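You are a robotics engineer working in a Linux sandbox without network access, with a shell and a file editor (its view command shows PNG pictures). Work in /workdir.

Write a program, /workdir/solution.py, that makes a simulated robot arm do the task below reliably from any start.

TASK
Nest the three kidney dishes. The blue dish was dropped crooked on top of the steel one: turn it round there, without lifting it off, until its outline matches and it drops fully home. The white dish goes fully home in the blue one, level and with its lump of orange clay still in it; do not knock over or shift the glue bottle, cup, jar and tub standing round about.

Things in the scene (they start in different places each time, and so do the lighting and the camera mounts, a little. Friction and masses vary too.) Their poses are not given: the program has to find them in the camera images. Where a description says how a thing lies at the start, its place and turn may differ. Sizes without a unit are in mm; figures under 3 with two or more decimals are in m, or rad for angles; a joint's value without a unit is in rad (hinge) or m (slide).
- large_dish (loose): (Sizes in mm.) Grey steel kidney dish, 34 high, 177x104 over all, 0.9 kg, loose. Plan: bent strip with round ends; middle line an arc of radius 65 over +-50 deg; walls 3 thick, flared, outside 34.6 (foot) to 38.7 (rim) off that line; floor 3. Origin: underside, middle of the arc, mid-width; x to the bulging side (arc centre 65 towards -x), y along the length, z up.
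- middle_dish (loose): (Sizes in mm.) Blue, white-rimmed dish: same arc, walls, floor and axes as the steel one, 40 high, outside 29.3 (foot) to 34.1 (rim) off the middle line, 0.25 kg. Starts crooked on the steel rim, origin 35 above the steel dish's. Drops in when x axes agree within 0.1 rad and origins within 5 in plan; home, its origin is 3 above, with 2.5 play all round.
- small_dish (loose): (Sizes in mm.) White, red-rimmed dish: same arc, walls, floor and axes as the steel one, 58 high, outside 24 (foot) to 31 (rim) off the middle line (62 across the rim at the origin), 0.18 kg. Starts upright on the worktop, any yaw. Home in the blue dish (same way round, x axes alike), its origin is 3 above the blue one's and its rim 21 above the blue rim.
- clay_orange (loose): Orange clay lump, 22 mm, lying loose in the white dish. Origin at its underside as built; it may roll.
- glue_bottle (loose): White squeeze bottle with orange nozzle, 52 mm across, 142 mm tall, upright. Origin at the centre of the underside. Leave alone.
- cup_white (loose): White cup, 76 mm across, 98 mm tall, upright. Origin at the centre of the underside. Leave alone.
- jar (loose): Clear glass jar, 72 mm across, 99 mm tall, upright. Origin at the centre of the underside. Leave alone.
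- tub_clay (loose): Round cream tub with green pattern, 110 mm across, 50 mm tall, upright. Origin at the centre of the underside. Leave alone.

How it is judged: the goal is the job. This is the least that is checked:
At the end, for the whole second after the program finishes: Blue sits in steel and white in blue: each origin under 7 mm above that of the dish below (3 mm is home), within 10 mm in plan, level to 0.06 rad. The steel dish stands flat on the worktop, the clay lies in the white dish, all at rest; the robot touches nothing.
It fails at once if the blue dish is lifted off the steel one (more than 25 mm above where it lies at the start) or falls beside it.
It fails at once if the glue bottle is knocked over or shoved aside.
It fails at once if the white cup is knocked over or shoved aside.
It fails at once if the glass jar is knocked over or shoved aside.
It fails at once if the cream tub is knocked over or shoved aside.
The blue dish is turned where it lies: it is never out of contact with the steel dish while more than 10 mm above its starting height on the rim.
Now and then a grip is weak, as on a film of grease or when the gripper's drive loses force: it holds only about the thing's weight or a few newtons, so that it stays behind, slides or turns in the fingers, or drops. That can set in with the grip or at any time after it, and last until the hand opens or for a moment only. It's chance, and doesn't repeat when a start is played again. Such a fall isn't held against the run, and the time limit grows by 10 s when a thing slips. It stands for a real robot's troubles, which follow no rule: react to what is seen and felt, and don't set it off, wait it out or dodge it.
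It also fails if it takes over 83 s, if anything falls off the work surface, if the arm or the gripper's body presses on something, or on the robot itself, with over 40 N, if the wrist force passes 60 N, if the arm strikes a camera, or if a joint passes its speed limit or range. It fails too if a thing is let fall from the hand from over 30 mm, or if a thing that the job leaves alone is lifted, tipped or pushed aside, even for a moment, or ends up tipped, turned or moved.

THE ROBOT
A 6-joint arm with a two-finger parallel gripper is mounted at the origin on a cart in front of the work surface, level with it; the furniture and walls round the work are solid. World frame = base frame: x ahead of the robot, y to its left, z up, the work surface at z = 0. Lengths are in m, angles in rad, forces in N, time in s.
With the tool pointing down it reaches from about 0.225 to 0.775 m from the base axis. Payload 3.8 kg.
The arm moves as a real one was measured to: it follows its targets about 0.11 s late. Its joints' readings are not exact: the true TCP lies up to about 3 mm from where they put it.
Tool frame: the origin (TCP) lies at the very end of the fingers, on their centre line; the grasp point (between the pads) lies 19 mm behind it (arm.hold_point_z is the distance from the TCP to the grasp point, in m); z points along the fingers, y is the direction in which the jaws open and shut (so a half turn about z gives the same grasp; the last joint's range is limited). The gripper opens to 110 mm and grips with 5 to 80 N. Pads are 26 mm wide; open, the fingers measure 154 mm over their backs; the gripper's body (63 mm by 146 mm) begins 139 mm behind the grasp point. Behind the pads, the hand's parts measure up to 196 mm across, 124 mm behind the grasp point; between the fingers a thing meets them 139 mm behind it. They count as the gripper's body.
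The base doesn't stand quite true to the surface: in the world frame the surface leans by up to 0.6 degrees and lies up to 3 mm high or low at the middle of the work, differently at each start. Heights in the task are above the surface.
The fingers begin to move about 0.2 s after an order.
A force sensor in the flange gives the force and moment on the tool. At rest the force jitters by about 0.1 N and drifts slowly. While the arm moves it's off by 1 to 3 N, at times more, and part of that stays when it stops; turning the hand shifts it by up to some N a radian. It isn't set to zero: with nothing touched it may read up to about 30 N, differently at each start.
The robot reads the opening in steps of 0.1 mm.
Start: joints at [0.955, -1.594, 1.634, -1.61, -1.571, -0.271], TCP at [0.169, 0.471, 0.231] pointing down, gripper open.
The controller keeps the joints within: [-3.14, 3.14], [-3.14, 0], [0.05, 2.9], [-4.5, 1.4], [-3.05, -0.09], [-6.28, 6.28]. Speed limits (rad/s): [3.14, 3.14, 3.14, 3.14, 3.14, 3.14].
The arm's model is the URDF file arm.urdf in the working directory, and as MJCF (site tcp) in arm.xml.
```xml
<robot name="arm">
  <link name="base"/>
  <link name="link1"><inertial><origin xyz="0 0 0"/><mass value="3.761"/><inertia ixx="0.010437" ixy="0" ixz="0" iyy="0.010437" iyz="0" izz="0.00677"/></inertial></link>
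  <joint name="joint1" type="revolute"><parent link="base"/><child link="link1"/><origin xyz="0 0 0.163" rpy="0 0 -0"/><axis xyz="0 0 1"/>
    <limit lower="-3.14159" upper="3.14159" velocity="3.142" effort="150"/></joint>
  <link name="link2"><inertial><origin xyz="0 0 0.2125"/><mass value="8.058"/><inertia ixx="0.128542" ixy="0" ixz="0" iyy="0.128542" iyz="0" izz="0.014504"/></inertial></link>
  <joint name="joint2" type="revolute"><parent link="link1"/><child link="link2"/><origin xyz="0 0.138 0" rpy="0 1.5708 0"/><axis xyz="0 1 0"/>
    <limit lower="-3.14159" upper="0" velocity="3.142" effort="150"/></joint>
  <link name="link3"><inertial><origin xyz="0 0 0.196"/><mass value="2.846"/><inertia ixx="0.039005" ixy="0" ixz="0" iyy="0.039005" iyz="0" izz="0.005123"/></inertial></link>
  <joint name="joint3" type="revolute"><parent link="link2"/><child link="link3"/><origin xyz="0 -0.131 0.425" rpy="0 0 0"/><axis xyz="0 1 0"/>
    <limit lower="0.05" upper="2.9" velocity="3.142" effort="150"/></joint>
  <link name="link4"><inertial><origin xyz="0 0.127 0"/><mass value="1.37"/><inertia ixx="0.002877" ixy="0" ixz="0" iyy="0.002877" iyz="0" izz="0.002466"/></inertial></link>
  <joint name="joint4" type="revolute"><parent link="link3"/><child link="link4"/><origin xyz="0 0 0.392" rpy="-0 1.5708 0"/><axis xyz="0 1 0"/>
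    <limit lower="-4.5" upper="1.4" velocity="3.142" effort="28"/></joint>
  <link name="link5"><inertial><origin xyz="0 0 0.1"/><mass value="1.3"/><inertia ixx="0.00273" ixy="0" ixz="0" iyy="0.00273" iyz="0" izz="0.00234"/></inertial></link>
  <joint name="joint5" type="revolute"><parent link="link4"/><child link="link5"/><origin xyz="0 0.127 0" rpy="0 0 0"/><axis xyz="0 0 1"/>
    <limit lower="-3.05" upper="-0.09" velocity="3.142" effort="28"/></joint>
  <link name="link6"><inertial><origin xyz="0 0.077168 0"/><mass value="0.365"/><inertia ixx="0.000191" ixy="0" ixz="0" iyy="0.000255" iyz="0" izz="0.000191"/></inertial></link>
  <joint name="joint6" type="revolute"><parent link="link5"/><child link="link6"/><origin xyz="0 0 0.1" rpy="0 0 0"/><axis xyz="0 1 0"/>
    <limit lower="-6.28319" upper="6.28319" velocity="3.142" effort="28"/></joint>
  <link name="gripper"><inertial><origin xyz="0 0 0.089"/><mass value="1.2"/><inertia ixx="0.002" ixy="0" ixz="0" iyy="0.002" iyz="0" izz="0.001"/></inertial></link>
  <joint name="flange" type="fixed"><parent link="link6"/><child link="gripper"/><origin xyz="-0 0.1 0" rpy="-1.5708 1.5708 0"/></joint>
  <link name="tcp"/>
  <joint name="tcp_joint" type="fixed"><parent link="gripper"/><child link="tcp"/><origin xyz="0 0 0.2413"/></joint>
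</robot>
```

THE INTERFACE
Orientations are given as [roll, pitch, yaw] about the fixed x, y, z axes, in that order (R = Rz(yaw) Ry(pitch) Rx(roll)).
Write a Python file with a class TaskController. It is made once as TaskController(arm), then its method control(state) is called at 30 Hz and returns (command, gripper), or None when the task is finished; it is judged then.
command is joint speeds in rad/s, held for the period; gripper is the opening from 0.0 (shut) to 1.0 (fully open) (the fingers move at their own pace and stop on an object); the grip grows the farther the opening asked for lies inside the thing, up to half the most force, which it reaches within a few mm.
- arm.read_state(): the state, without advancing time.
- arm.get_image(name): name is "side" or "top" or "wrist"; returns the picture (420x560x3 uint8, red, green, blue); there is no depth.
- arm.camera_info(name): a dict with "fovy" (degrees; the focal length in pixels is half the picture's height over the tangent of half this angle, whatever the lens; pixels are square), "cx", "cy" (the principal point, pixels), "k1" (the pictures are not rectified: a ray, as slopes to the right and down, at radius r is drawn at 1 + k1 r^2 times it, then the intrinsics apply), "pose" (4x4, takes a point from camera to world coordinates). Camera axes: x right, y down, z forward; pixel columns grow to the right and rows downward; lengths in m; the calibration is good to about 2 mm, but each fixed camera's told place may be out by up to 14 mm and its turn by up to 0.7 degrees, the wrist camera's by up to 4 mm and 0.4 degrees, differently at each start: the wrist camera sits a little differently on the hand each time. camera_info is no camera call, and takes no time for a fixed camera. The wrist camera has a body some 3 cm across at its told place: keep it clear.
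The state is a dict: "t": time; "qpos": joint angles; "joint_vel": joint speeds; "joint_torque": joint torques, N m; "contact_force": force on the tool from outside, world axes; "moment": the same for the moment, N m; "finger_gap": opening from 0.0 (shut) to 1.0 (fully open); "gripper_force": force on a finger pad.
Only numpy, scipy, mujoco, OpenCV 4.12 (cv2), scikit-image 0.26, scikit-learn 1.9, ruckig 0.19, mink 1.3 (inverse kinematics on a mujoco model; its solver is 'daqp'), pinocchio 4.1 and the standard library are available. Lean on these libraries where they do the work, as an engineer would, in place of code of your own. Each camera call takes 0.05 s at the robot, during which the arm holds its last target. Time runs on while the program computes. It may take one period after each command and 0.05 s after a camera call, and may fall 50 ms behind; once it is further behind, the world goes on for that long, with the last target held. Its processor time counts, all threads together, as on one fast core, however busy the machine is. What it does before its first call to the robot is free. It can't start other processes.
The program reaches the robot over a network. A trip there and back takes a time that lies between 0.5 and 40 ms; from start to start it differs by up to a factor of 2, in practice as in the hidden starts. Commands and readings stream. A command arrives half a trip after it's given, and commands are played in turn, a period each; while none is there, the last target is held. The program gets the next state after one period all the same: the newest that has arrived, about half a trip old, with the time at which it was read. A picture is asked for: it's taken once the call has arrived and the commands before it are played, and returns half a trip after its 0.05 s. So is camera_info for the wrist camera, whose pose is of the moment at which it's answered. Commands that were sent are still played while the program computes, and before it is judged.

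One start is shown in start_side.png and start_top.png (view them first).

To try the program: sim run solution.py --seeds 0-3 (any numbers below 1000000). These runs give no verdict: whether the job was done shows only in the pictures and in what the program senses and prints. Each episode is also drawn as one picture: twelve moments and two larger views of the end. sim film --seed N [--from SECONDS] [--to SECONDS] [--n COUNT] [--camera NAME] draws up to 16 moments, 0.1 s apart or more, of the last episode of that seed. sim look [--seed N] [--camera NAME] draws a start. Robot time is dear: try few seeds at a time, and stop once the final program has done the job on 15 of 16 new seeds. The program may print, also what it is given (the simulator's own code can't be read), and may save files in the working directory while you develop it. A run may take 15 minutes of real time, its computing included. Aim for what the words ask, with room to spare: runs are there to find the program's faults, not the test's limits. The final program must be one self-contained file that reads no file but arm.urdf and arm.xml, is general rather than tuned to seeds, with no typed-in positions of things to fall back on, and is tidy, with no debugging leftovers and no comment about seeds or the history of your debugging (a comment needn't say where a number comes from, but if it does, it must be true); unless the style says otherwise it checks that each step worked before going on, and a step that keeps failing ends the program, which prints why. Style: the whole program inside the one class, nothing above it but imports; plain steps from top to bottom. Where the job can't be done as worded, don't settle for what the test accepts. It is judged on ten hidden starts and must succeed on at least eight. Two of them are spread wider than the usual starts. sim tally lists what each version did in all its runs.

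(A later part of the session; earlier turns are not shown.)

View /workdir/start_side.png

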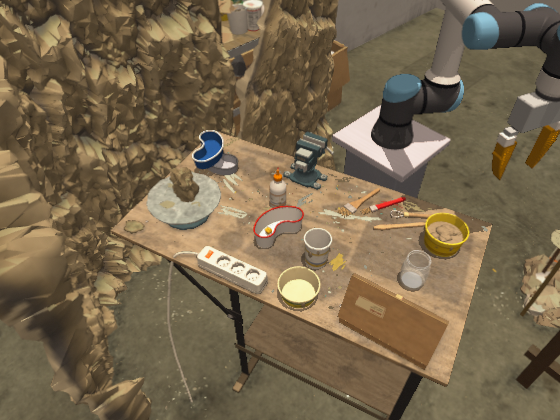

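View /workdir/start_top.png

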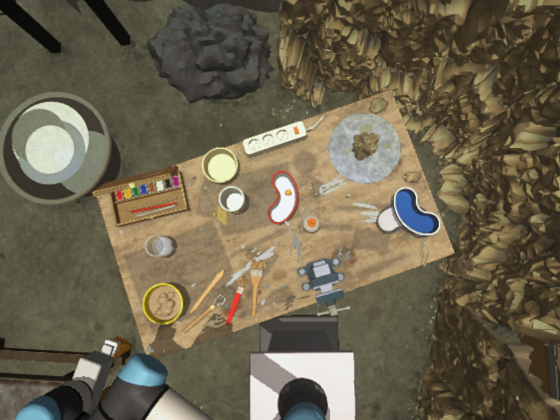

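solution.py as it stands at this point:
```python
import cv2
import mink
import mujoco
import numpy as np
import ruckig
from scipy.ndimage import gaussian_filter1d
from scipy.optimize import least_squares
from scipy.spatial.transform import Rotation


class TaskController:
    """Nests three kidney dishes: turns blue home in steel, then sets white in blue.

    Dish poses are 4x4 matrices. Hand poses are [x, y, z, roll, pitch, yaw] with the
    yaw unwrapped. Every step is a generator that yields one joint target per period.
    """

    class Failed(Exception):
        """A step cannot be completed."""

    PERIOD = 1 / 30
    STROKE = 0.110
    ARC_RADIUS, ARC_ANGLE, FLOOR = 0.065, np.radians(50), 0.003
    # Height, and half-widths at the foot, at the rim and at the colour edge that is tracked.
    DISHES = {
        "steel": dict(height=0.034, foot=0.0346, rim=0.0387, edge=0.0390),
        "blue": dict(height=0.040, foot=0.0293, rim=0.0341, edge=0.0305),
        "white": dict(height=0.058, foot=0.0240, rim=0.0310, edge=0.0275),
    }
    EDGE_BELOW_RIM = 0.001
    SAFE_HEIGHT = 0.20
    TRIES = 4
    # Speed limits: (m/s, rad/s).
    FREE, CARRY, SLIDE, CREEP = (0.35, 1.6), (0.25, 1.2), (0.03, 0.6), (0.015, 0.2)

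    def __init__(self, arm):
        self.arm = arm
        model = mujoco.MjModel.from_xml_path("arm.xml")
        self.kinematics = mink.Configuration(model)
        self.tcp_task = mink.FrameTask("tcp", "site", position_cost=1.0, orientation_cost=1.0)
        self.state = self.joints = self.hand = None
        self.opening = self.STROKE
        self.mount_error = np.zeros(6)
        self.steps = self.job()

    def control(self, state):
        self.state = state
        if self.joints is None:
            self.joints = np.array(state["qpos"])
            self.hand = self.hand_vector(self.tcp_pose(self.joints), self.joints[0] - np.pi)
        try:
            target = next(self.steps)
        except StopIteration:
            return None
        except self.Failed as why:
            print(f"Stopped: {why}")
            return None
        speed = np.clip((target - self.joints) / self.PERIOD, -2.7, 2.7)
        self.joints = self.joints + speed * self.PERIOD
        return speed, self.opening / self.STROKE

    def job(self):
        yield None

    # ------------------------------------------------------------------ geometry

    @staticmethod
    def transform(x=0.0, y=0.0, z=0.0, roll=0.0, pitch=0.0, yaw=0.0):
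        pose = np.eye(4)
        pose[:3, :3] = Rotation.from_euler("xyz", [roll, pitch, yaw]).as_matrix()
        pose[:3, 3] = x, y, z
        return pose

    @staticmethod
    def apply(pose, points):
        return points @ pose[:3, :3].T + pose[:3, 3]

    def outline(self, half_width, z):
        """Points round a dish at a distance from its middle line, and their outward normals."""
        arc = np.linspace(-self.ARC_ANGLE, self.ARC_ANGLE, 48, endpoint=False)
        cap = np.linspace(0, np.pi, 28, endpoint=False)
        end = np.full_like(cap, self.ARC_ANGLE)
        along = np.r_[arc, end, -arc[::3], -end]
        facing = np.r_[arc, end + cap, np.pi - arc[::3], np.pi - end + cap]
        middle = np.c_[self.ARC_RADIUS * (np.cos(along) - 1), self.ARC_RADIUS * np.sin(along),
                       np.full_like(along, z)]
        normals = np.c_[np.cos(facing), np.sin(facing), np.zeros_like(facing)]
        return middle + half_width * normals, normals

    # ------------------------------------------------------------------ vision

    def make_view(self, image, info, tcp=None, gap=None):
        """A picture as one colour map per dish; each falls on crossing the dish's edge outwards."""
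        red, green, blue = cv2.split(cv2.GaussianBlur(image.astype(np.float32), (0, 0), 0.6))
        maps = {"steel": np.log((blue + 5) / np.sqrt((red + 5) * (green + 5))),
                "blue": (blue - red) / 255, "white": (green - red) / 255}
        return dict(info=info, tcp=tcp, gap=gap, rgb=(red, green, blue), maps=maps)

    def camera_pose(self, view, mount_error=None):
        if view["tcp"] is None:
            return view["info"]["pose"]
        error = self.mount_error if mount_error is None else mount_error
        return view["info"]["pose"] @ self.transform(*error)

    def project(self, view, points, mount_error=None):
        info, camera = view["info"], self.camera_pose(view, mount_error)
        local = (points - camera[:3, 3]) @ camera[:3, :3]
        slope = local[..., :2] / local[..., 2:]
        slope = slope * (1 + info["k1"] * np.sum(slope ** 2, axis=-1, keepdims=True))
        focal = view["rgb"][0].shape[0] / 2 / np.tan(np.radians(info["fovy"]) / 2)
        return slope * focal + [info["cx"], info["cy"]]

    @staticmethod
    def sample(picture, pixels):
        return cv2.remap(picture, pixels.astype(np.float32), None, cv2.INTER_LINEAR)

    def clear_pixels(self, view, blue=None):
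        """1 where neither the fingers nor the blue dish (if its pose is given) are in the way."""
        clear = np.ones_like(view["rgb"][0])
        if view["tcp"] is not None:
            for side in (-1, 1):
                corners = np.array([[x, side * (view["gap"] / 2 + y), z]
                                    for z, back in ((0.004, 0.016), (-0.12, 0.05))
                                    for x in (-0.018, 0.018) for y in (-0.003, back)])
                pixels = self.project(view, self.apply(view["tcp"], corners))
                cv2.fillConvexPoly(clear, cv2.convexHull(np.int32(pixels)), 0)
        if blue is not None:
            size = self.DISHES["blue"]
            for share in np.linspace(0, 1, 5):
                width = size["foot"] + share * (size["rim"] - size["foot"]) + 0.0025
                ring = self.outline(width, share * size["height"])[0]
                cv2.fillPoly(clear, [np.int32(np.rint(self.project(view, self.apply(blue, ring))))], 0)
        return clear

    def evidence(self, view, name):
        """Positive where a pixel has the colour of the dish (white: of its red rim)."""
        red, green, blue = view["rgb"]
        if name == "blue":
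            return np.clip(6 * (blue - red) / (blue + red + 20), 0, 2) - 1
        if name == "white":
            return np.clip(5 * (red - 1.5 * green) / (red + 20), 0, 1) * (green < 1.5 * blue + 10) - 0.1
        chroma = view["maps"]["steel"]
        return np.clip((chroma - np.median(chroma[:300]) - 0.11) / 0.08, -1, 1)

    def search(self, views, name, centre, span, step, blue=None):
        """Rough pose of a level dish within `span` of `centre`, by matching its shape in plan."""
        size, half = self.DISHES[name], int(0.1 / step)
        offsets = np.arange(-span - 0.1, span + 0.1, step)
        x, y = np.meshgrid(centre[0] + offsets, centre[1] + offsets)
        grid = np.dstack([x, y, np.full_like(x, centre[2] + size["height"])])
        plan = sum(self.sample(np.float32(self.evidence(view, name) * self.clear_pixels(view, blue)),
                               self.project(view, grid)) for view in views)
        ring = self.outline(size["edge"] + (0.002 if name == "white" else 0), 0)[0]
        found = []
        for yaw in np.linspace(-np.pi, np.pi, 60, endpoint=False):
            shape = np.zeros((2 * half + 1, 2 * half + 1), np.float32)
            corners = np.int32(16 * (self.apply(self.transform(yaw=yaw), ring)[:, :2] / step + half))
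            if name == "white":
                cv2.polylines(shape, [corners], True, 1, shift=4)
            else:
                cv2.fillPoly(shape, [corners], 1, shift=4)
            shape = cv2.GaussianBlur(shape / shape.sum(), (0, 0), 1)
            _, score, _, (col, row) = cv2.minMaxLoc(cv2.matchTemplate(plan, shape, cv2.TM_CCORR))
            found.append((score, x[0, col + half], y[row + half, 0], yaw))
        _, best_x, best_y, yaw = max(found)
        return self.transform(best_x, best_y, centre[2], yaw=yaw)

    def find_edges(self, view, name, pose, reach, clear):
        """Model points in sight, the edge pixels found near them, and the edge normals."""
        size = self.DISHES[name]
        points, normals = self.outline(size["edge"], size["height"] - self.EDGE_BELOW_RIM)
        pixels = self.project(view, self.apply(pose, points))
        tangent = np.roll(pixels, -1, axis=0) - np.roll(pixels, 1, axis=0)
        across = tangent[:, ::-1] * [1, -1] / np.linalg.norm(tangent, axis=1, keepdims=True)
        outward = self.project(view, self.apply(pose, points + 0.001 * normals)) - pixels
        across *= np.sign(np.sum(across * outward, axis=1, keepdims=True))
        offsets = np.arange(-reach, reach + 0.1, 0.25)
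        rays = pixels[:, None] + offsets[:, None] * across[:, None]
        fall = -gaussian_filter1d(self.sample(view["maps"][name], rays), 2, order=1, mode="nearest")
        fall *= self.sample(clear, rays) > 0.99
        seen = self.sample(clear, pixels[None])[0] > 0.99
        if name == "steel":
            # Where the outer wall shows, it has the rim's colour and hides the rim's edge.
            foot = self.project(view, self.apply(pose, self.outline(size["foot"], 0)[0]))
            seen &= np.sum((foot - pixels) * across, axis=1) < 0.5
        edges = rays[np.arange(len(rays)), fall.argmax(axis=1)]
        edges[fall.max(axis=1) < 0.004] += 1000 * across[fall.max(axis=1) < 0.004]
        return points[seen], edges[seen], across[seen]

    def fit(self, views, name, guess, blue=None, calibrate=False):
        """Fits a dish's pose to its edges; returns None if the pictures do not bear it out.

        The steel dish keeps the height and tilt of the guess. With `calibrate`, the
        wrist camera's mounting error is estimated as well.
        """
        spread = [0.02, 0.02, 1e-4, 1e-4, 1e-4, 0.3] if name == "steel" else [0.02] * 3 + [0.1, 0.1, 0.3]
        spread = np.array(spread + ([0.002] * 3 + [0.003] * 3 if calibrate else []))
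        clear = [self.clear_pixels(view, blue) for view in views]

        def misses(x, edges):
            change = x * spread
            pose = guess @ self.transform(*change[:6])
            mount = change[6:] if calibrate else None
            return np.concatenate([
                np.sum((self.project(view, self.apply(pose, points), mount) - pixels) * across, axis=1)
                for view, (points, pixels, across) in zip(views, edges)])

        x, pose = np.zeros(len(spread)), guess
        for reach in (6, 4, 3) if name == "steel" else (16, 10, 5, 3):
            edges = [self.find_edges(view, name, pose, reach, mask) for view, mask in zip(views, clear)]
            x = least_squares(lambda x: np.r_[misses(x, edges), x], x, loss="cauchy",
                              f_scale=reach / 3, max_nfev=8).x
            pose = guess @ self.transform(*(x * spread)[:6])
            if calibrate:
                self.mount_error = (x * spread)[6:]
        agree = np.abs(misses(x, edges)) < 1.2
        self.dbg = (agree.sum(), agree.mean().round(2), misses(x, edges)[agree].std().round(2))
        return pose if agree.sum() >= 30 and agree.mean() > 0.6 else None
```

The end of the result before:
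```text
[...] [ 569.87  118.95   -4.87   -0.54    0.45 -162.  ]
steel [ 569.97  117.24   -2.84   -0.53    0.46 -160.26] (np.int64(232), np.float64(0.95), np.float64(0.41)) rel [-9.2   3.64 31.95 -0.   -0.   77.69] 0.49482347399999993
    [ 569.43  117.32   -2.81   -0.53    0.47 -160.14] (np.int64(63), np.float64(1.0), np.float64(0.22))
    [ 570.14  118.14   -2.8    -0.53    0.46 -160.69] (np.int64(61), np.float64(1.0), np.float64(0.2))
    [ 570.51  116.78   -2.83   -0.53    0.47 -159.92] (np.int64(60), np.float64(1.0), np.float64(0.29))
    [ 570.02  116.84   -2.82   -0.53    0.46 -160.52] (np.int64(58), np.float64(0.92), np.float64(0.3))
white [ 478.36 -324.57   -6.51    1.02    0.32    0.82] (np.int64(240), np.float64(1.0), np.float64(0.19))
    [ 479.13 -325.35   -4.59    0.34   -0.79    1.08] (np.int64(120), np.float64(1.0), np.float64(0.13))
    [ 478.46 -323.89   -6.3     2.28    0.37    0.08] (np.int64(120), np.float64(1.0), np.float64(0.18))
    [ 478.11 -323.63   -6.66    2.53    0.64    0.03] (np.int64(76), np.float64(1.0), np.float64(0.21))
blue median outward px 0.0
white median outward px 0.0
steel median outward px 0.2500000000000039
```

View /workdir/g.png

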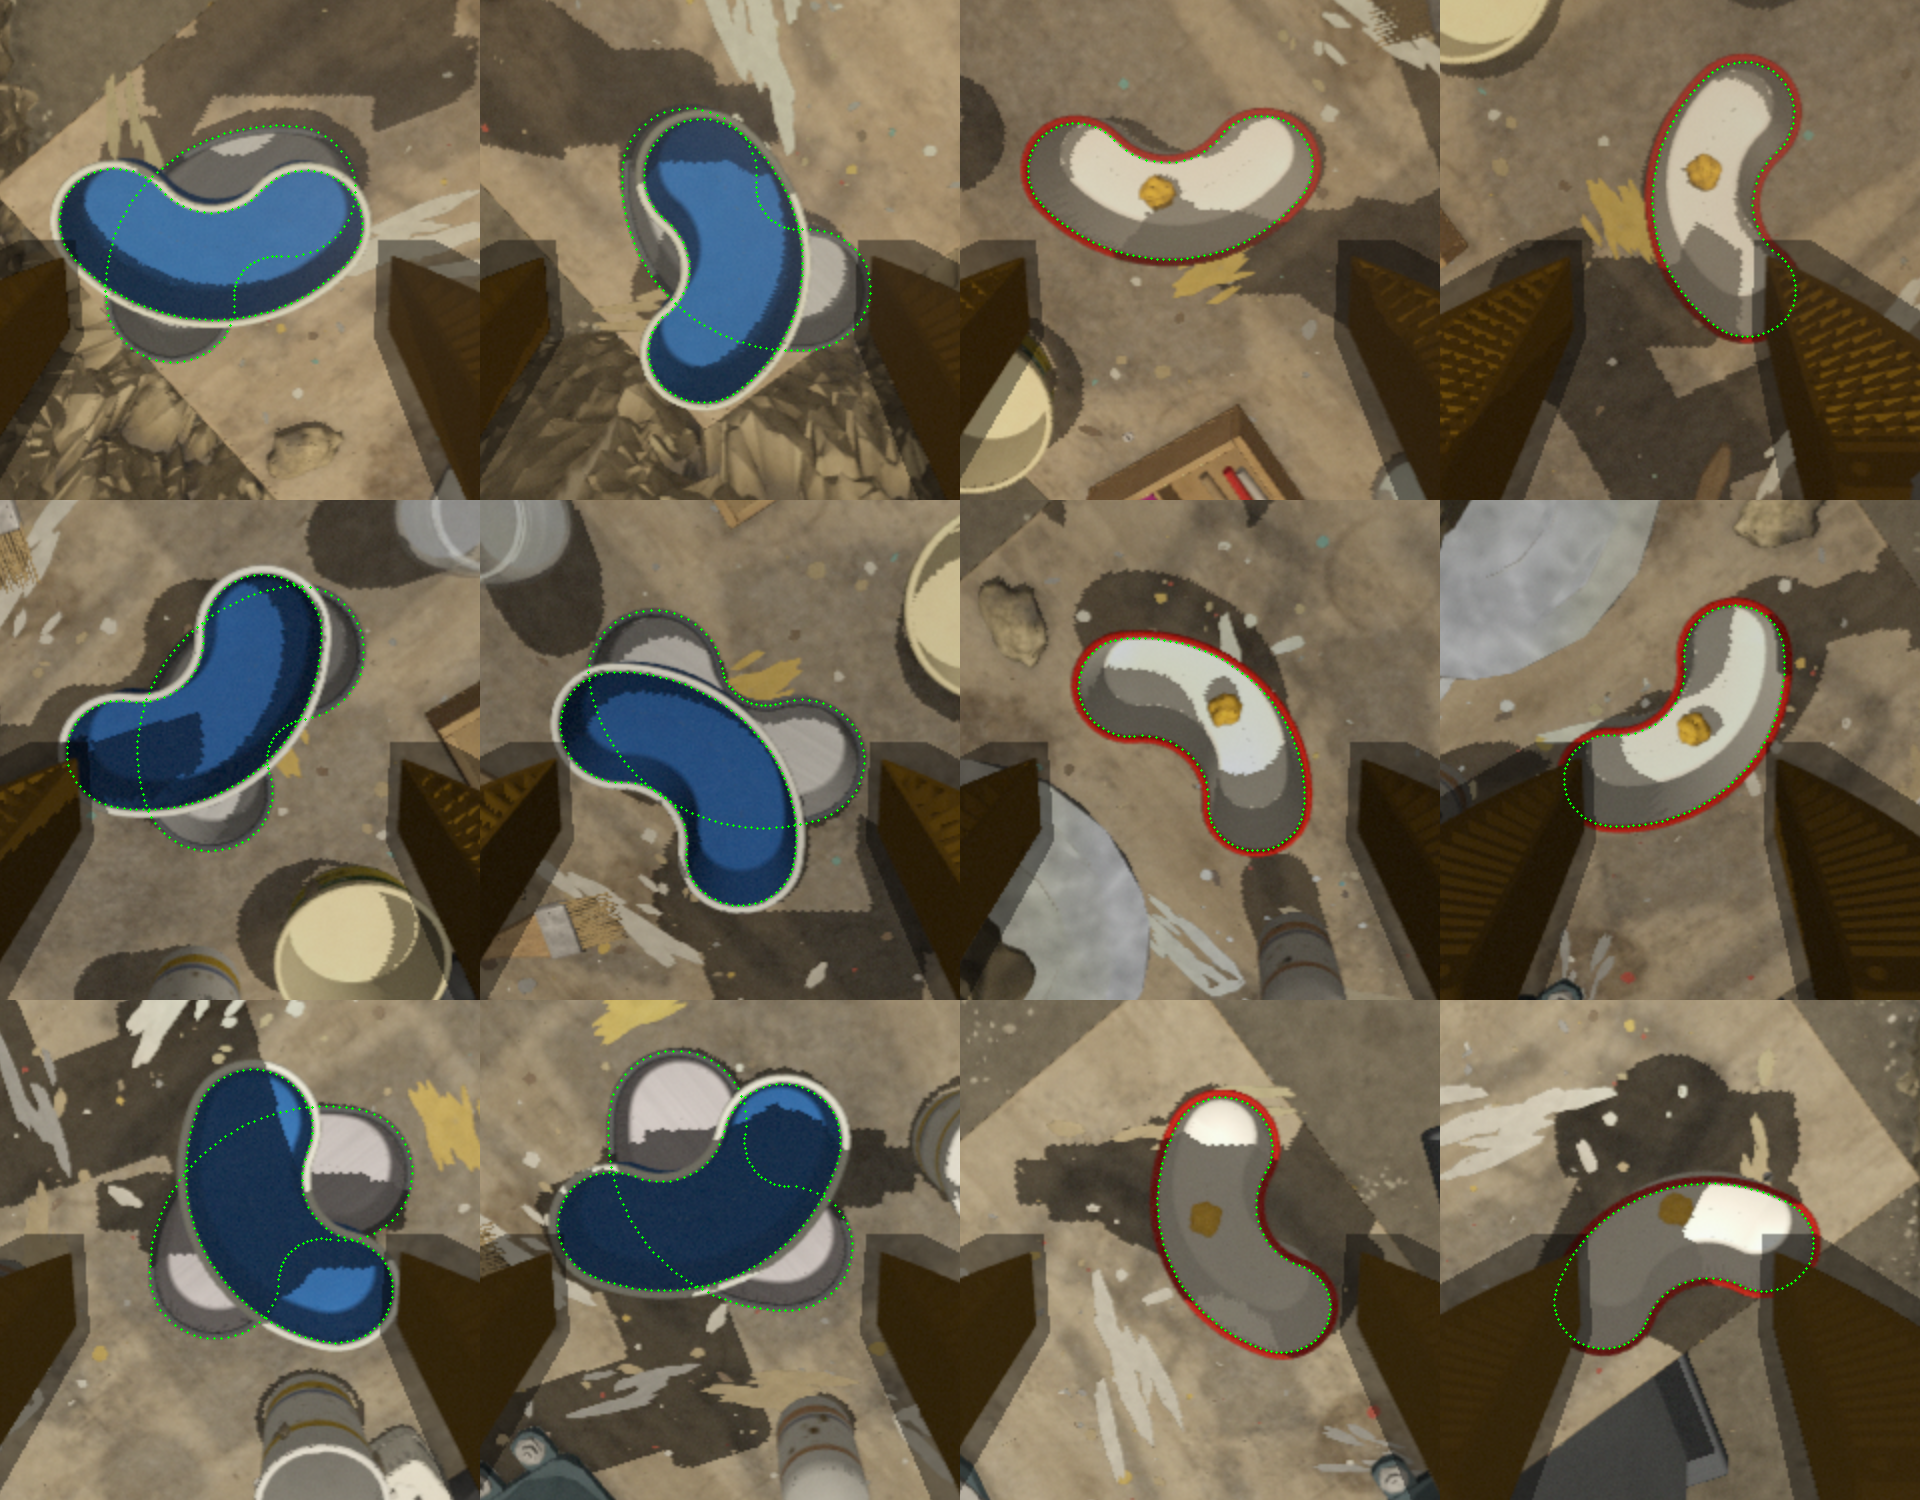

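```bash
cd /workdir; cat > off2.py <<'E'
exec(open('off.py').read().split('rows=[]')[0])
for f in sorted(glob.glob('d/cap*')):
    B,W,L=pickle.load(open(f,'rb'))
    c=TaskController(None)
    V=[c.make_view(l['im'],l['info'],l['T'],l['st']['finger_gap']*.11) for l in L[3:10]]
    b=c.search(V[:4],'blue',[B[1],B[2],.034],.05,.003); b=c.fit(V[:4],'blue',b,calibrate=True)
    base=b@c.transform(z=-.034)
    s=c.search(V[:4],'steel',base[:3,3],.05,.002,b); s=c.fit(V[:4],'steel',s,b)
    w=c.search(V[4:6],'white',[W[1],W[2],0],.05,.003); w=c.fit(V[4:6],'white',w)
    D=[]
    for k,(n,p,vs) in enumerate((('blue',b,V[:4]),('white',w,V[4:6]),('steel',s,V[:4]))):
        for v in vs:
            P,E,A=c.find_edges(v,n,p,3,c.clear_pixels(v,b if n=='steel' else None))
            O,N=c.outline(c.DISHES[n]['edge'],c.DISHES[n]['height']-.001)
            N=N[np.linalg.norm(P[:,None]-O,axis=2).argmin(1)]
            ok=abs(((E-c.project(v,c.apply(p,P)))*A).sum(1))<1.2
            D.append((k,p,v,P[ok],N[ok],E[ok],A[ok]))
    for ff in (0,1):
      def res(x):
        r=[]
        for k,p,v,P,N,E,A in D:
            u=c.project(v,c.apply(p@c.transform(*x[6*k:6*k+6]),P+N*x[24+k]),x[18:24]); cc=np.array([v['info']['cx'],v['info']['cy']])
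            r.append((((u-cc)*(1+ff*x[27])+cc-E)*A).sum(1)/.3)
        return np.r_[np.concatenate(r),x[18:21]/.002,x[21:24]/.004,x[27]/.01]
      r=least_squares(res,np.zeros(28),x_scale=.001); x=r.x
      print('rms',r.fun.std()*.3,'dw',x[24:27]*1000,'mount',x[18:24]*1000,'f',x[27]*100)
      for k,p in enumerate((b,w,s)): print('   ',vec(p@c.transform(*x[6*k:6*k+6])))
    print(V[0]['info']['fovy'],V[0]['info']['cx'],V[0]['info']['k1'])
E
python off2.py
```

```text
rms 0.15696660623412775 dw [-0.35  0.11  0.27] mount [0.23 0.32 0.08 3.3  1.58 0.29] f 0.0
    [ 519.18 -357.74   33.      0.04    0.34  -20.41]
    [579.98 189.33  -2.09   0.44   1.08  72.64]
    [ 502.69 -360.33   -1.31    0.03   -0.72 -156.56]
rms 0.15621859564022045 dw [-0.35  0.12  0.32] mount [0.16 1.4  0.36 3.9  1.79 0.34] f -1.029086022215096
    [ 519.18 -357.74   36.58    0.03    0.33  -20.41]
    [579.95 189.29   1.47   0.46   1.13  72.65]
    [ 502.69 -360.38    2.23    0.08   -0.74 -156.56]
63.143534856091414 278.82164553877027 0.009929799375662317
rms 0.16359084821184292 dw [-0.54  0.07  0.14] mount [-2.39 -0.48 -0.12  2.96 -2.4   0.43] f 0.0
    [543.75 229.96  32.18   0.41  -0.04  21.31]
    [ 581.7  -270.8    -5.15   -0.39    0.46 -153.8 ]
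    [ 538.32  227.14   -1.21   -0.64   -0.59 -141.22]
rms 0.1635897066275189 dw [-0.54  0.07  0.14] mount [-2.4  -0.44 -0.11  2.97 -2.39  0.43] f -0.03601188540647603
    [543.74 229.96  32.31   0.41  -0.04  21.31]
    [ 581.7  -270.8    -5.02   -0.39    0.46 -153.8 ]
    [ 538.32  227.14   -1.08   -0.64   -0.6  -141.22]
63.143534856091414 278.82164553877027 0.009929799375662317
rms 0.182774068309836 dw [-0.43 -0.03  0.28] mount [-2.69  2.41  0.61  4.26  2.99  1.82] f 0.0
    [579.78 116.28  31.23   0.4    0.3  -82.65]
    [ 479.14 -325.02   -5.05    0.19   -0.51    0.97]
    [ 569.78  117.2    -3.02   -0.18   -0.12 -160.42]
rms 0.18276220430614445 dw [-0.43 -0.03  0.29] mount [-2.69  2.55  0.65  4.33  3.    1.82] f -0.13322779081734182
    [579.78 116.28  31.69   0.4    0.3  -82.65]
    [ 479.14 -325.01   -4.58    0.19   -0.51    0.97]
    [ 569.79  117.2    -2.55   -0.18   -0.12 -160.42]
63.143534856091414 278.82164553877027 0.009929799375662317
```

```bash
cd /workdir; python - <<'E'
s=open('solution.py').read()
s=s.replace("edge=0.0390","edge=0.03925").replace("edge=0.0305","edge=0.03005").replace("edge=0.0275","edge=0.02755")
s=s.replace('''    SAFE_HEIGHT = 0.20
''','''    GRIP_DEPTH = 0.016
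    SAFE_HEIGHT = 0.19  # of the fingertips or of a carried dish; the glue bottle is 0.142 tall
''')
s=s.replace('''    # Speed limits: (m/s, rad/s).
    FREE, CARRY, SLIDE, CREEP = (0.35, 1.6), (0.25, 1.2), (0.03, 0.6), (0.015, 0.2)
''','''    # Limits of a move: (m/s, rad/s). Full speed is reached in about half a second.
    FREE, CARRY, NEAR, CREEP = (0.35, 1.6), (0.25, 1.2), (0.04, 0.6), (0.015, 0.2)
''')
job='''    # ------------------------------------------------------------------ the job

    def job(self):
        overview = self.make_view(self.arm.get_image("top"), self.arm.camera_info("top"))
        blue = self.search([overview], "blue", [0.5, 0, self.DISHES["steel"]["height"]], 0.45, 0.004)
        white = self.search([overview], "white", [0.5, 0, 0], 0.45, 0.004)

        views = yield from self.survey(blue, 3)
        blue = self.find_dish(views, "blue", blue, calibrate=True)
        steel = self.find_steel(views, blue, blue[2, 3] - self.DISHES["steel"]["height"])
        if steel is None:
            raise self.Failed("the steel dish cannot be made out under the blue one")

        for _ in range(self.TRIES):
            yield from self.turn_blue_home(blue, steel)
            blue = self.last_seen
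            views = yield from self.survey(blue, 2)
            blue = self.find_dish(views, "blue", blue)
            if self.is_home(blue, steel):
                break
            print("The blue dish is not home; trying again.")
            found = self.find_steel(views, blue, steel[2, 3])
            steel = steel if found is None else found
        else:
            raise self.Failed("the blue dish will not go home")

        views = yield from self.survey(white, 2)
        white = self.find_dish(views, "white", white)
        for _ in range(self.TRIES):
            yield from self.put_white_in(white, blue)
            white = self.last_seen
            views = yield from self.survey(white, 2)
            white = self.find_dish(views, "white", white)
            if self.is_home(white, blue):
                break
            print("The white dish is not home; trying again.")
        else:
            raise self.Failed("the white dish will not go home")

        if not self.holds_clay(views, white):
            raise self.Failed("the dishes are nested, but the clay is not in the white one")
        print("The dishes are nested, with the clay in the white one.")

    def turn_blue_home(self, blue, steel):
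        """Grips the blue dish, turns it on the steel rim, lowers it and lets it drop the rest."""
        turn = self.wrap(self.yaw(steel) - self.yaw(blue))
        blue = yield from self.grasp("blue", blue, turn)
        if blue is not None:
            above = blue[2, 3] - steel[2, 3]
            yield from self.slide_on_rim(self.hand_for(blue, steel @ self.transform(z=above)))
            blue = yield from self.see_held("blue")
        if blue is not None:
            above = blue[2, 3] - steel[2, 3]
            yield from self.move(self.hand_for(blue, steel @ self.transform(z=above)), self.CREEP)
            # The fingertips have to stay above the steel rim.
            goal = self.hand.copy()
            goal[2] = steel[2, 3] + self.DISHES["steel"]["height"] + 0.003
            yield from self.lower(goal, self.CREEP)
        yield from self.release("blue")

    def put_white_in(self, white, blue):
        """Carries the white dish over the things on the worktop and sets it down in the blue one."""
        entry = blue @ self.transform(z=self.DISHES["blue"]["height"] + 0.012)
        white = yield from self.grasp("white", white, self.wrap(self.yaw(blue) - self.yaw(white)))
        if white is not None:
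            yield from self.move(self.hand + [0, 0, 0.012, 0, 0, 0], self.NEAR)
            white = yield from self.see_held("white")
        if white is not None:
            goal = self.hand_for(white, entry)
            height = self.hand[2] + self.SAFE_HEIGHT - white[2, 3]
            for corner in (self.at_height(self.hand, height), self.at_height(goal, height), goal):
                yield from self.move(corner, self.CARRY, stop=self.grip_lost)
            white = yield from self.see_held("white")
        if white is not None:
            yield from self.move(self.hand_for(white, entry), self.CREEP)
            if (yield from self.lower(self.hand_for(self.held(), blue @ self.transform(z=0.012)), self.NEAR)):
                yield from self.lower(self.hand - [0, 0, 0.012, 0, 0, 0], self.CREEP)
        yield from self.release("white")

    def is_home(self, dish, below):
        offset = (np.linalg.inv(below) @ dish)[:3, 3]
        return offset[2] < self.FLOOR + 0.004 and np.hypot(*offset[:2]) < 0.01 and self.tilt(dish) < 0.04

    # ------------------------------------------------------------------ handling

    def survey(self, dish, count):
        """Wrist pictures of a dish from safely above it, with a quarter turn between them."""
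        self.opening = self.STROKE
        if self.hand[2] < self.SAFE_HEIGHT:
            yield from self.move(self.at_height(self.hand, self.SAFE_HEIGHT), self.FREE)
        first = self.hand[5]
        step = np.pi / 2 * (1 if self.joints[5] > 0 else -1)
        views = []
        for i in range(count):
            yaw = first + i * step
            x, y = dish[:2, 3] + 0.02 * np.array([np.cos(yaw), np.sin(yaw)])
            yield from self.move([x, y, self.SAFE_HEIGHT + 0.07 * (i % 2), np.pi, 0, yaw], self.FREE)
            views.append((yield from self.look()))
        return views

    def grasp(self, name, dish, turn):
        """Grips a dish across its waist, leaving the wrist room for `turn`; returns its pose or None."""
        size = self.DISHES[name]
        options = []
        for side in (-1, 1):
            grip = dish @ self.transform(-0.0014, 0, size["height"] - self.GRIP_DEPTH, np.pi, 0, side * np.pi / 2)
            options += [self.hand_vector(grip, self.hand[5] + shift) for shift in (-np.pi, np.pi)]
        wrist_middle = self.joints[0] - np.pi
        goal = min((g for g in options if max(abs(g[5] + t - wrist_middle) for t in (0, turn)) < 4.5),
                   key=lambda g: abs(g[5] - self.hand[5]))
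        self.last_seen = dish
        self.opening = 2 * size["rim"] + 0.024
        near = goal.copy()
        near[:3] += dish[:3, 2] * (self.GRIP_DEPTH + 0.012)
        yield from self.move(self.at_height(near, self.SAFE_HEIGHT), self.FREE)
        yield from self.move(near, self.FREE)
        yield from self.lower(goal, self.NEAR)
        yield from self.wait(0.2)
        self.free_force = self.force()
        self.opening = 2 * size["rim"] - 0.008
        yield from self.wait(0.7)
        self.in_hand = np.linalg.inv(self.transform(*self.hand)) @ dish
        return (yield from self.see_held(name))

    def see_held(self, name):
        """Measures the dish in the fingers; returns its pose, or None if it is not properly held."""
        view = yield from self.look()
        self.last_seen = self.held()
        dish = self.fit_dish([view], name, self.last_seen)
        if dish is not None and not self.grip_lost():
            in_hand = np.linalg.inv(view["tcp"]) @ dish
            if self.DISHES[name]["height"] - in_hand[2, 3] > 0.005:
                self.in_hand, self.last_seen = in_hand, dish
                return dish
        print(f"The {name} dish has slipped from the grip.")
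        return None

    def held(self):
        return self.transform(*self.hand) @ self.in_hand

    def grip_lost(self):
        return self.state["finger_gap"] * self.STROKE < self.opening + 0.003

    def release(self, name):
        self.opening = 2 * self.DISHES[name]["rim"] + 0.024
        yield from self.wait(0.6)
        yield from self.move(self.hand + [0, 0, 0.03, 0, 0, 0], self.CARRY)

    def slide_on_rim(self, goal):
        """Moves the gripped dish to `goal` while it rests on the rim, following the rim by feel."""
        rise = 0.0
        for hand in self.path(goal, self.NEAR):
            rise = np.clip(rise + 0.0003 * (self.force() - self.free_force)[2] * self.PERIOD, -0.002, 0.003)
            yield self.joints_for(hand + [0, 0, rise, 0, 0, 0])

    def lower(self, goal, limits):
        """Moves to `goal` unless something is met on the way; returns whether it got there."""
        yield from self.wait(0.15)
        start = self.force()

        def blocked():
            return np.linalg.norm(self.force() - start) > 6.0

        yield from self.move(goal, limits, stop=blocked)
        if not blocked():
            return True
        yield self.joints_for(self.hand_vector(self.tcp_pose(self.state["qpos"]), self.hand[5]))
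        return False

    # ------------------------------------------------------------------ motion

    def move(self, goal, limits, stop=None):
        for hand in self.path(goal, limits):
            if stop is not None and stop():
                return
            yield self.joints_for(hand)

    def path(self, goal, limits):
        """Hand poses, one per period, along a smooth straight line to `goal`."""
        start, change = self.hand.copy(), np.asarray(goal) - self.hand
        rate = 1 / max(np.linalg.norm(change[:3]) / limits[0], np.linalg.norm(change[3:]) / limits[1], 1e-3)
        request, trajectory = ruckig.InputParameter(1), ruckig.Trajectory(1)
        request.current_position, request.target_position = [0.0], [1.0]
        request.max_velocity, request.max_acceleration, request.max_jerk = [rate], [3 * rate], [20 * rate]
        ruckig.Ruckig(1).calculate(request, trajectory)
        for t in np.linspace(0, trajectory.duration, int(trajectory.duration / self.PERIOD) + 2)[1:]:
            yield start + change * trajectory.at_time(t)[0][0]

    def wait(self, seconds):
        for _ in range(round(seconds / self.PERIOD)):
            yield self.joints

    def joints_for(self, hand):
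        """Makes `hand` the commanded hand pose and returns the joint angles for it."""
        self.hand = hand
        self.kinematics.update(self.joints)
        self.tcp_task.set_target(mink.SE3.from_matrix(self.transform(*hand)))
        for _ in range(2):
            speed = mink.solve_ik(self.kinematics, [self.tcp_task], 1.0, "daqp", damping=1e-6)
            self.kinematics.integrate_inplace(speed, 1.0)
        return self.kinematics.q.copy()

    def tcp_pose(self, joints):
        self.kinematics.update(np.asarray(joints))
        return self.kinematics.get_transform_frame_to_world("tcp", "site").as_matrix()

    def hand_for(self, dish, goal):
        """The hand pose that brings the gripped dish from the pose `dish` to the pose `goal`."""
        return self.hand_vector(goal @ np.linalg.inv(dish) @ self.transform(*self.hand),
                                self.hand[5] + self.wrap(self.yaw(goal) - self.yaw(dish)))

    def force(self):
        return np.array(self.state["contact_force"])

'''
s=s.replace('''    def job(self):
        yield None

''',job)
s=s.replace('''    def outline(self''','''    @staticmethod
    def wrap(angle):
        return (angle + np.pi) % (2 * np.pi) - np.pi

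    @staticmethod
    def yaw(pose):
        return np.arctan2(pose[1, 0], pose[0, 0])

    @staticmethod
    def tilt(pose):
        return np.arccos(min(pose[2, 2], 1.0))

    @staticmethod
    def at_height(hand, z):
        return np.r_[hand[:2], z, hand[3:]]

    def hand_vector(self, pose, near_yaw):
        roll, pitch, yaw = Rotation.from_matrix(pose[:3, :3]).as_euler("xyz")
        return np.r_[pose[:3, 3], roll % (2 * np.pi), pitch, near_yaw + self.wrap(yaw - near_yaw)]

    def outline(self''')
s=s.replace('''    def make_view(''','''    def look(self):
        """Lets the arm come to rest and takes a wrist picture."""
        yield from self.wait(0.3)
        image, info = self.arm.get_image("wrist"), self.arm.camera_info("wrist")
        state = self.arm.read_state()
        return self.make_view(image, info, self.tcp_pose(state["qpos"]), state["finger_gap"] * self.STROKE)

    def find_dish(self, views, name, near, calibrate=False):
        for height in (near[2, 3], 0.0, 0.04):
            guess = self.search(views, name, [*near[:2, 3], height], 0.06, 0.003)
            dish = self.fit_dish(views, name, guess, calibrate)
            if dish is not None:
                return dish
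        raise self.Failed(f"the {name} dish is not to be seen upright")

    def find_steel(self, views, blue, height):
        guess = self.search(views, "steel", [*blue[:2, 3], height], 0.05, 0.002, blue)
        return self.fit(views, "steel", guess, [0.01, 0.01, 1e-4, 1e-4, 1e-4, 0.1], blue)

    def fit_dish(self, views, name, guess, calibrate=False):
        """Fits the blue or white dish. A tilt too small to be measured well is taken as level."""
        dish = self.fit(views, name, guess, [0.02, 0.02, 0.02, 0.1, 0.1, 0.3], calibrate=calibrate)
        if dish is None or self.tilt(dish) > 0.035:
            return dish
        level = self.transform(*dish[:3, 3], yaw=self.yaw(dish))
        return self.fit(views, name, level, [0.02, 0.02, 0.02, 0.002, 0.002, 0.3], reaches=(4,))

    def holds_clay(self, views, white):
        size = self.DISHES["white"]
        rim = self.apply(white, self.outline(size["edge"] - 0.002, size["height"])[0])
        for view in views:
            red, green, blue = view["rgb"]
            inside = cv2.fillPoly(np.zeros_like(red), [np.int32(self.project(view, rim))], 1)
            orange = (green > 1.6 * blue) & (red > 1.15 * green) & (red < 2.2 * green)
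            if np.sum(orange * inside * self.clear_pixels(view)) > 30:
                return True
        return False

    def make_view(''')
s=s[:s.index('    def fit(self')]+'''    def fit(self, views, name, guess, spread, blue=None, calibrate=False, reaches=(16, 10, 6, 4, 3)):
        """Fits a dish's pose to its edges; returns None if the pictures do not bear it out.

        `spread` is how far the guess may be out, per coordinate. With `calibrate`, the
        wrist camera's mounting error is estimated as well.
        """
        spread = np.array(spread + ([0.002] * 3 + [0.004] * 3 if calibrate else []))
        clear = [self.clear_pixels(view, blue) for view in views]

        def misses(x, edges):
            change = x * spread
            pose = guess @ self.transform(*change[:6])
            mount = change[6:] if calibrate else None
            return np.concatenate([
                np.sum((self.project(view, self.apply(pose, points), mount) - pixels) * across, axis=1)
                for view, (points, pixels, across) in zip(views, edges)])

        def residuals(x, edges, scale):
            miss = misses(x, edges)
            return np.r_[miss / np.sqrt(1 + (miss / scale) ** 2), x]

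        x, pose = np.zeros(len(spread)), guess
        for reach in reaches:
            edges = [self.find_edges(view, name, pose, reach, mask) for view, mask in zip(views, clear)]
            x = least_squares(residuals, x, args=(edges, reach / 3), max_nfev=8).x
            pose = guess @ self.transform(*(x * spread)[:6])
            if calibrate:
                self.mount_error = (x * spread)[6:]
        agree = np.abs(misses(x, edges)) < 1.2
        return pose if agree.sum() >= 30 and agree.mean() > 0.7 else None
'''
s=s.replace("[0.01, 0.01, 1e-4, 1e-4, 1e-4, 0.1], blue)","[0.01, 0.01, 1e-4, 1e-4, 1e-4, 0.1], blue, reaches=(6, 4, 3))")
s=s.replace("        self.mount_error = np.zeros(6)\n","        self.mount_error = np.zeros(6)\n        self.in_hand = self.last_seen = self.free_force = None\n")
open('solution.py','w').write(s)
E
cat > devtail.py <<'E'

import pickle
_B=TaskController
def vec(T): return None if T is None else np.r_[T[:3,3]*1000,np.degrees(Rotation.from_matrix(T[:3,:3]).as_euler('xyz'))].round(1).tolist()
class TaskController(_B):
    def __init__(s,arm):
        s.L=[]; s.V=[]; s.tag=None; s.phase=''; super().__init__(arm)
    def P(s,*a): print(f"{s.state['t']:.1f}",*a)
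    def control(s,st):
        r=super().control(st)
        s.L.append(np.r_[st['t'],st['contact_force'],st['finger_gap']*110,st['gripper_force'],s.hand,st['moment']])
        if r is None:
            pickle.dump((np.array(s.L),s.V,s.mount_error),open(f'd/run_{s.tag}.pk','wb')); print('tag',s.tag)
        return r
    def make_view(s,image,info,tcp=None,gap=None):
        s.V.append((s.state['t'],image,info,tcp,gap))
        if s.tag is None: s.tag=int(info['cx']*1000)%100000
        return super().make_view(image,info,tcp,gap)
    def find_dish(s,v,n,*a,**k):
        r=super().find_dish(v,n,*a,**k); s.P('find',n,vec(r)); return r
    def find_steel(s,*a):
        r=super().find_steel(*a); s.P('steel',vec(r),'mount',(s.mount_error*1000).round(1)); return r
    def see_held(s,n):
        r=yield from super().see_held(n); s.P('held',n,vec(np.linalg.inv(s.transform(*s.hand))@r) if r is not None else None,'gap %.1f F %.1f'%(s.state['finger_gap']*110,s.state['gripper_force'])); return r
    def is_home(s,a,b):
        s.P('home?',vec(np.linalg.inv(b)@a)); return super().is_home(a,b)
    def lower(s,g,*a,**k):
        r=yield from super().lower(g,*a,**k)
        if not r: s.P('blocked, short by %.1f'%((s.hand[2]-g[2])*1000))
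        return r
    def slide_on_rim(s,*a):
        i=len(s.L); r=yield from super().slide_on_rim(*a); L=np.array(s.L[i:])
        if len(L): s.P('slide Fz %.1f..%.1f dz %.1f..%.1f'%((L[:,3]-s.free_force[2]).min(),(L[:,3]-s.free_force[2]).max(),(L[:,8]-L[0,8]).min()*1e3,(L[:,8]-L[0,8]).max()*1e3))
        return r
E
cat solution.py devtail.py > dev.py; sim run dev.py --seeds 1
```

```text
seed 1: ran (65.49 s, 0.79 s of it while the program computed)
  peaks (forces smoothed over 0.04 s; joint_speed as a share of its limit): {'wrist_N': 3.18, 'joint_speed': 0.53}
  printed:
    7.2 find blue [519.5, -357.7, 34.4, -0.0, 0.0, -20.4]
    7.2 steel [503.1, -359.5, 0.4, 0.0, -0.0, -157.0] mount [ 0.4 -0.1 -0.   1.3  1.8  0.4]
    11.4 held blue [-0.6, 1.9, 24.6, 180.0, -0.0, 90.2] gap 65.0 F 37.5
    15.9 slide Fz -4.0..0.9 dz -0.6..0.0
    The blue dish has slipped from the grip.
    16.2 held blue None gap 62.2 F 49.8
    20.9 find blue [504.6, -359.2, 3.7, -0.0, -0.0, -156.2]
    20.9 home? [-1.5, 0.3, 3.3, -0.0, -0.0, 0.9]
    25.4 find white [580.6, 190.3, -1.2, 0.0, 0.0, 72.7]
    The white dish has slipped from the grip.
    30.0 held white None gap 56.6 F 44.0
    34.7 find white [580.5, 190.3, -0.8, 0.0, -0.0, 72.7]
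    34.7 home? [-291.5, -471.9, -4.5, -0.0, -0.0, -131.2]
    The white dish is not home; trying again.
    The white dish has slipped from the grip.
    39.8 held white None gap 56.6 F 43.9
    44.5 find white [580.5, 190.3, -0.7, 0.0, -0.0, 72.7]
    44.5 home? [-291.5, -471.9, -4.4, -0.0, -0.0, -131.2]
    The white dish is not home; trying again.
    The white dish has slipped from the grip.
    49.5 held white None gap 56.4 F 45.9
    54.3 find white [580.5, 190.2, -0.8, -0.0, -0.0, 72.6]
    54.3 home? [-291.4, -471.9, -4.5, -0.0, -0.0, -131.2]
    The white dish is not home; trying again.
    The white dish has slipped from the grip.
    59.3 held white None gap 56.6 F 43.9
    64.0 find white [580.4, 190.2, -0.7, -0.0, -0.0, 72.6]
    64.0 home? [-291.4, -471.9, -4.4, -0.0, -0.0, -131.2]
    The white dish is not home; trying again.
    Stopped: the white dish will not go home
    tag 80833
seed 1 drawn, picture: /workdir/pics/film_5_1.png
1 run
```

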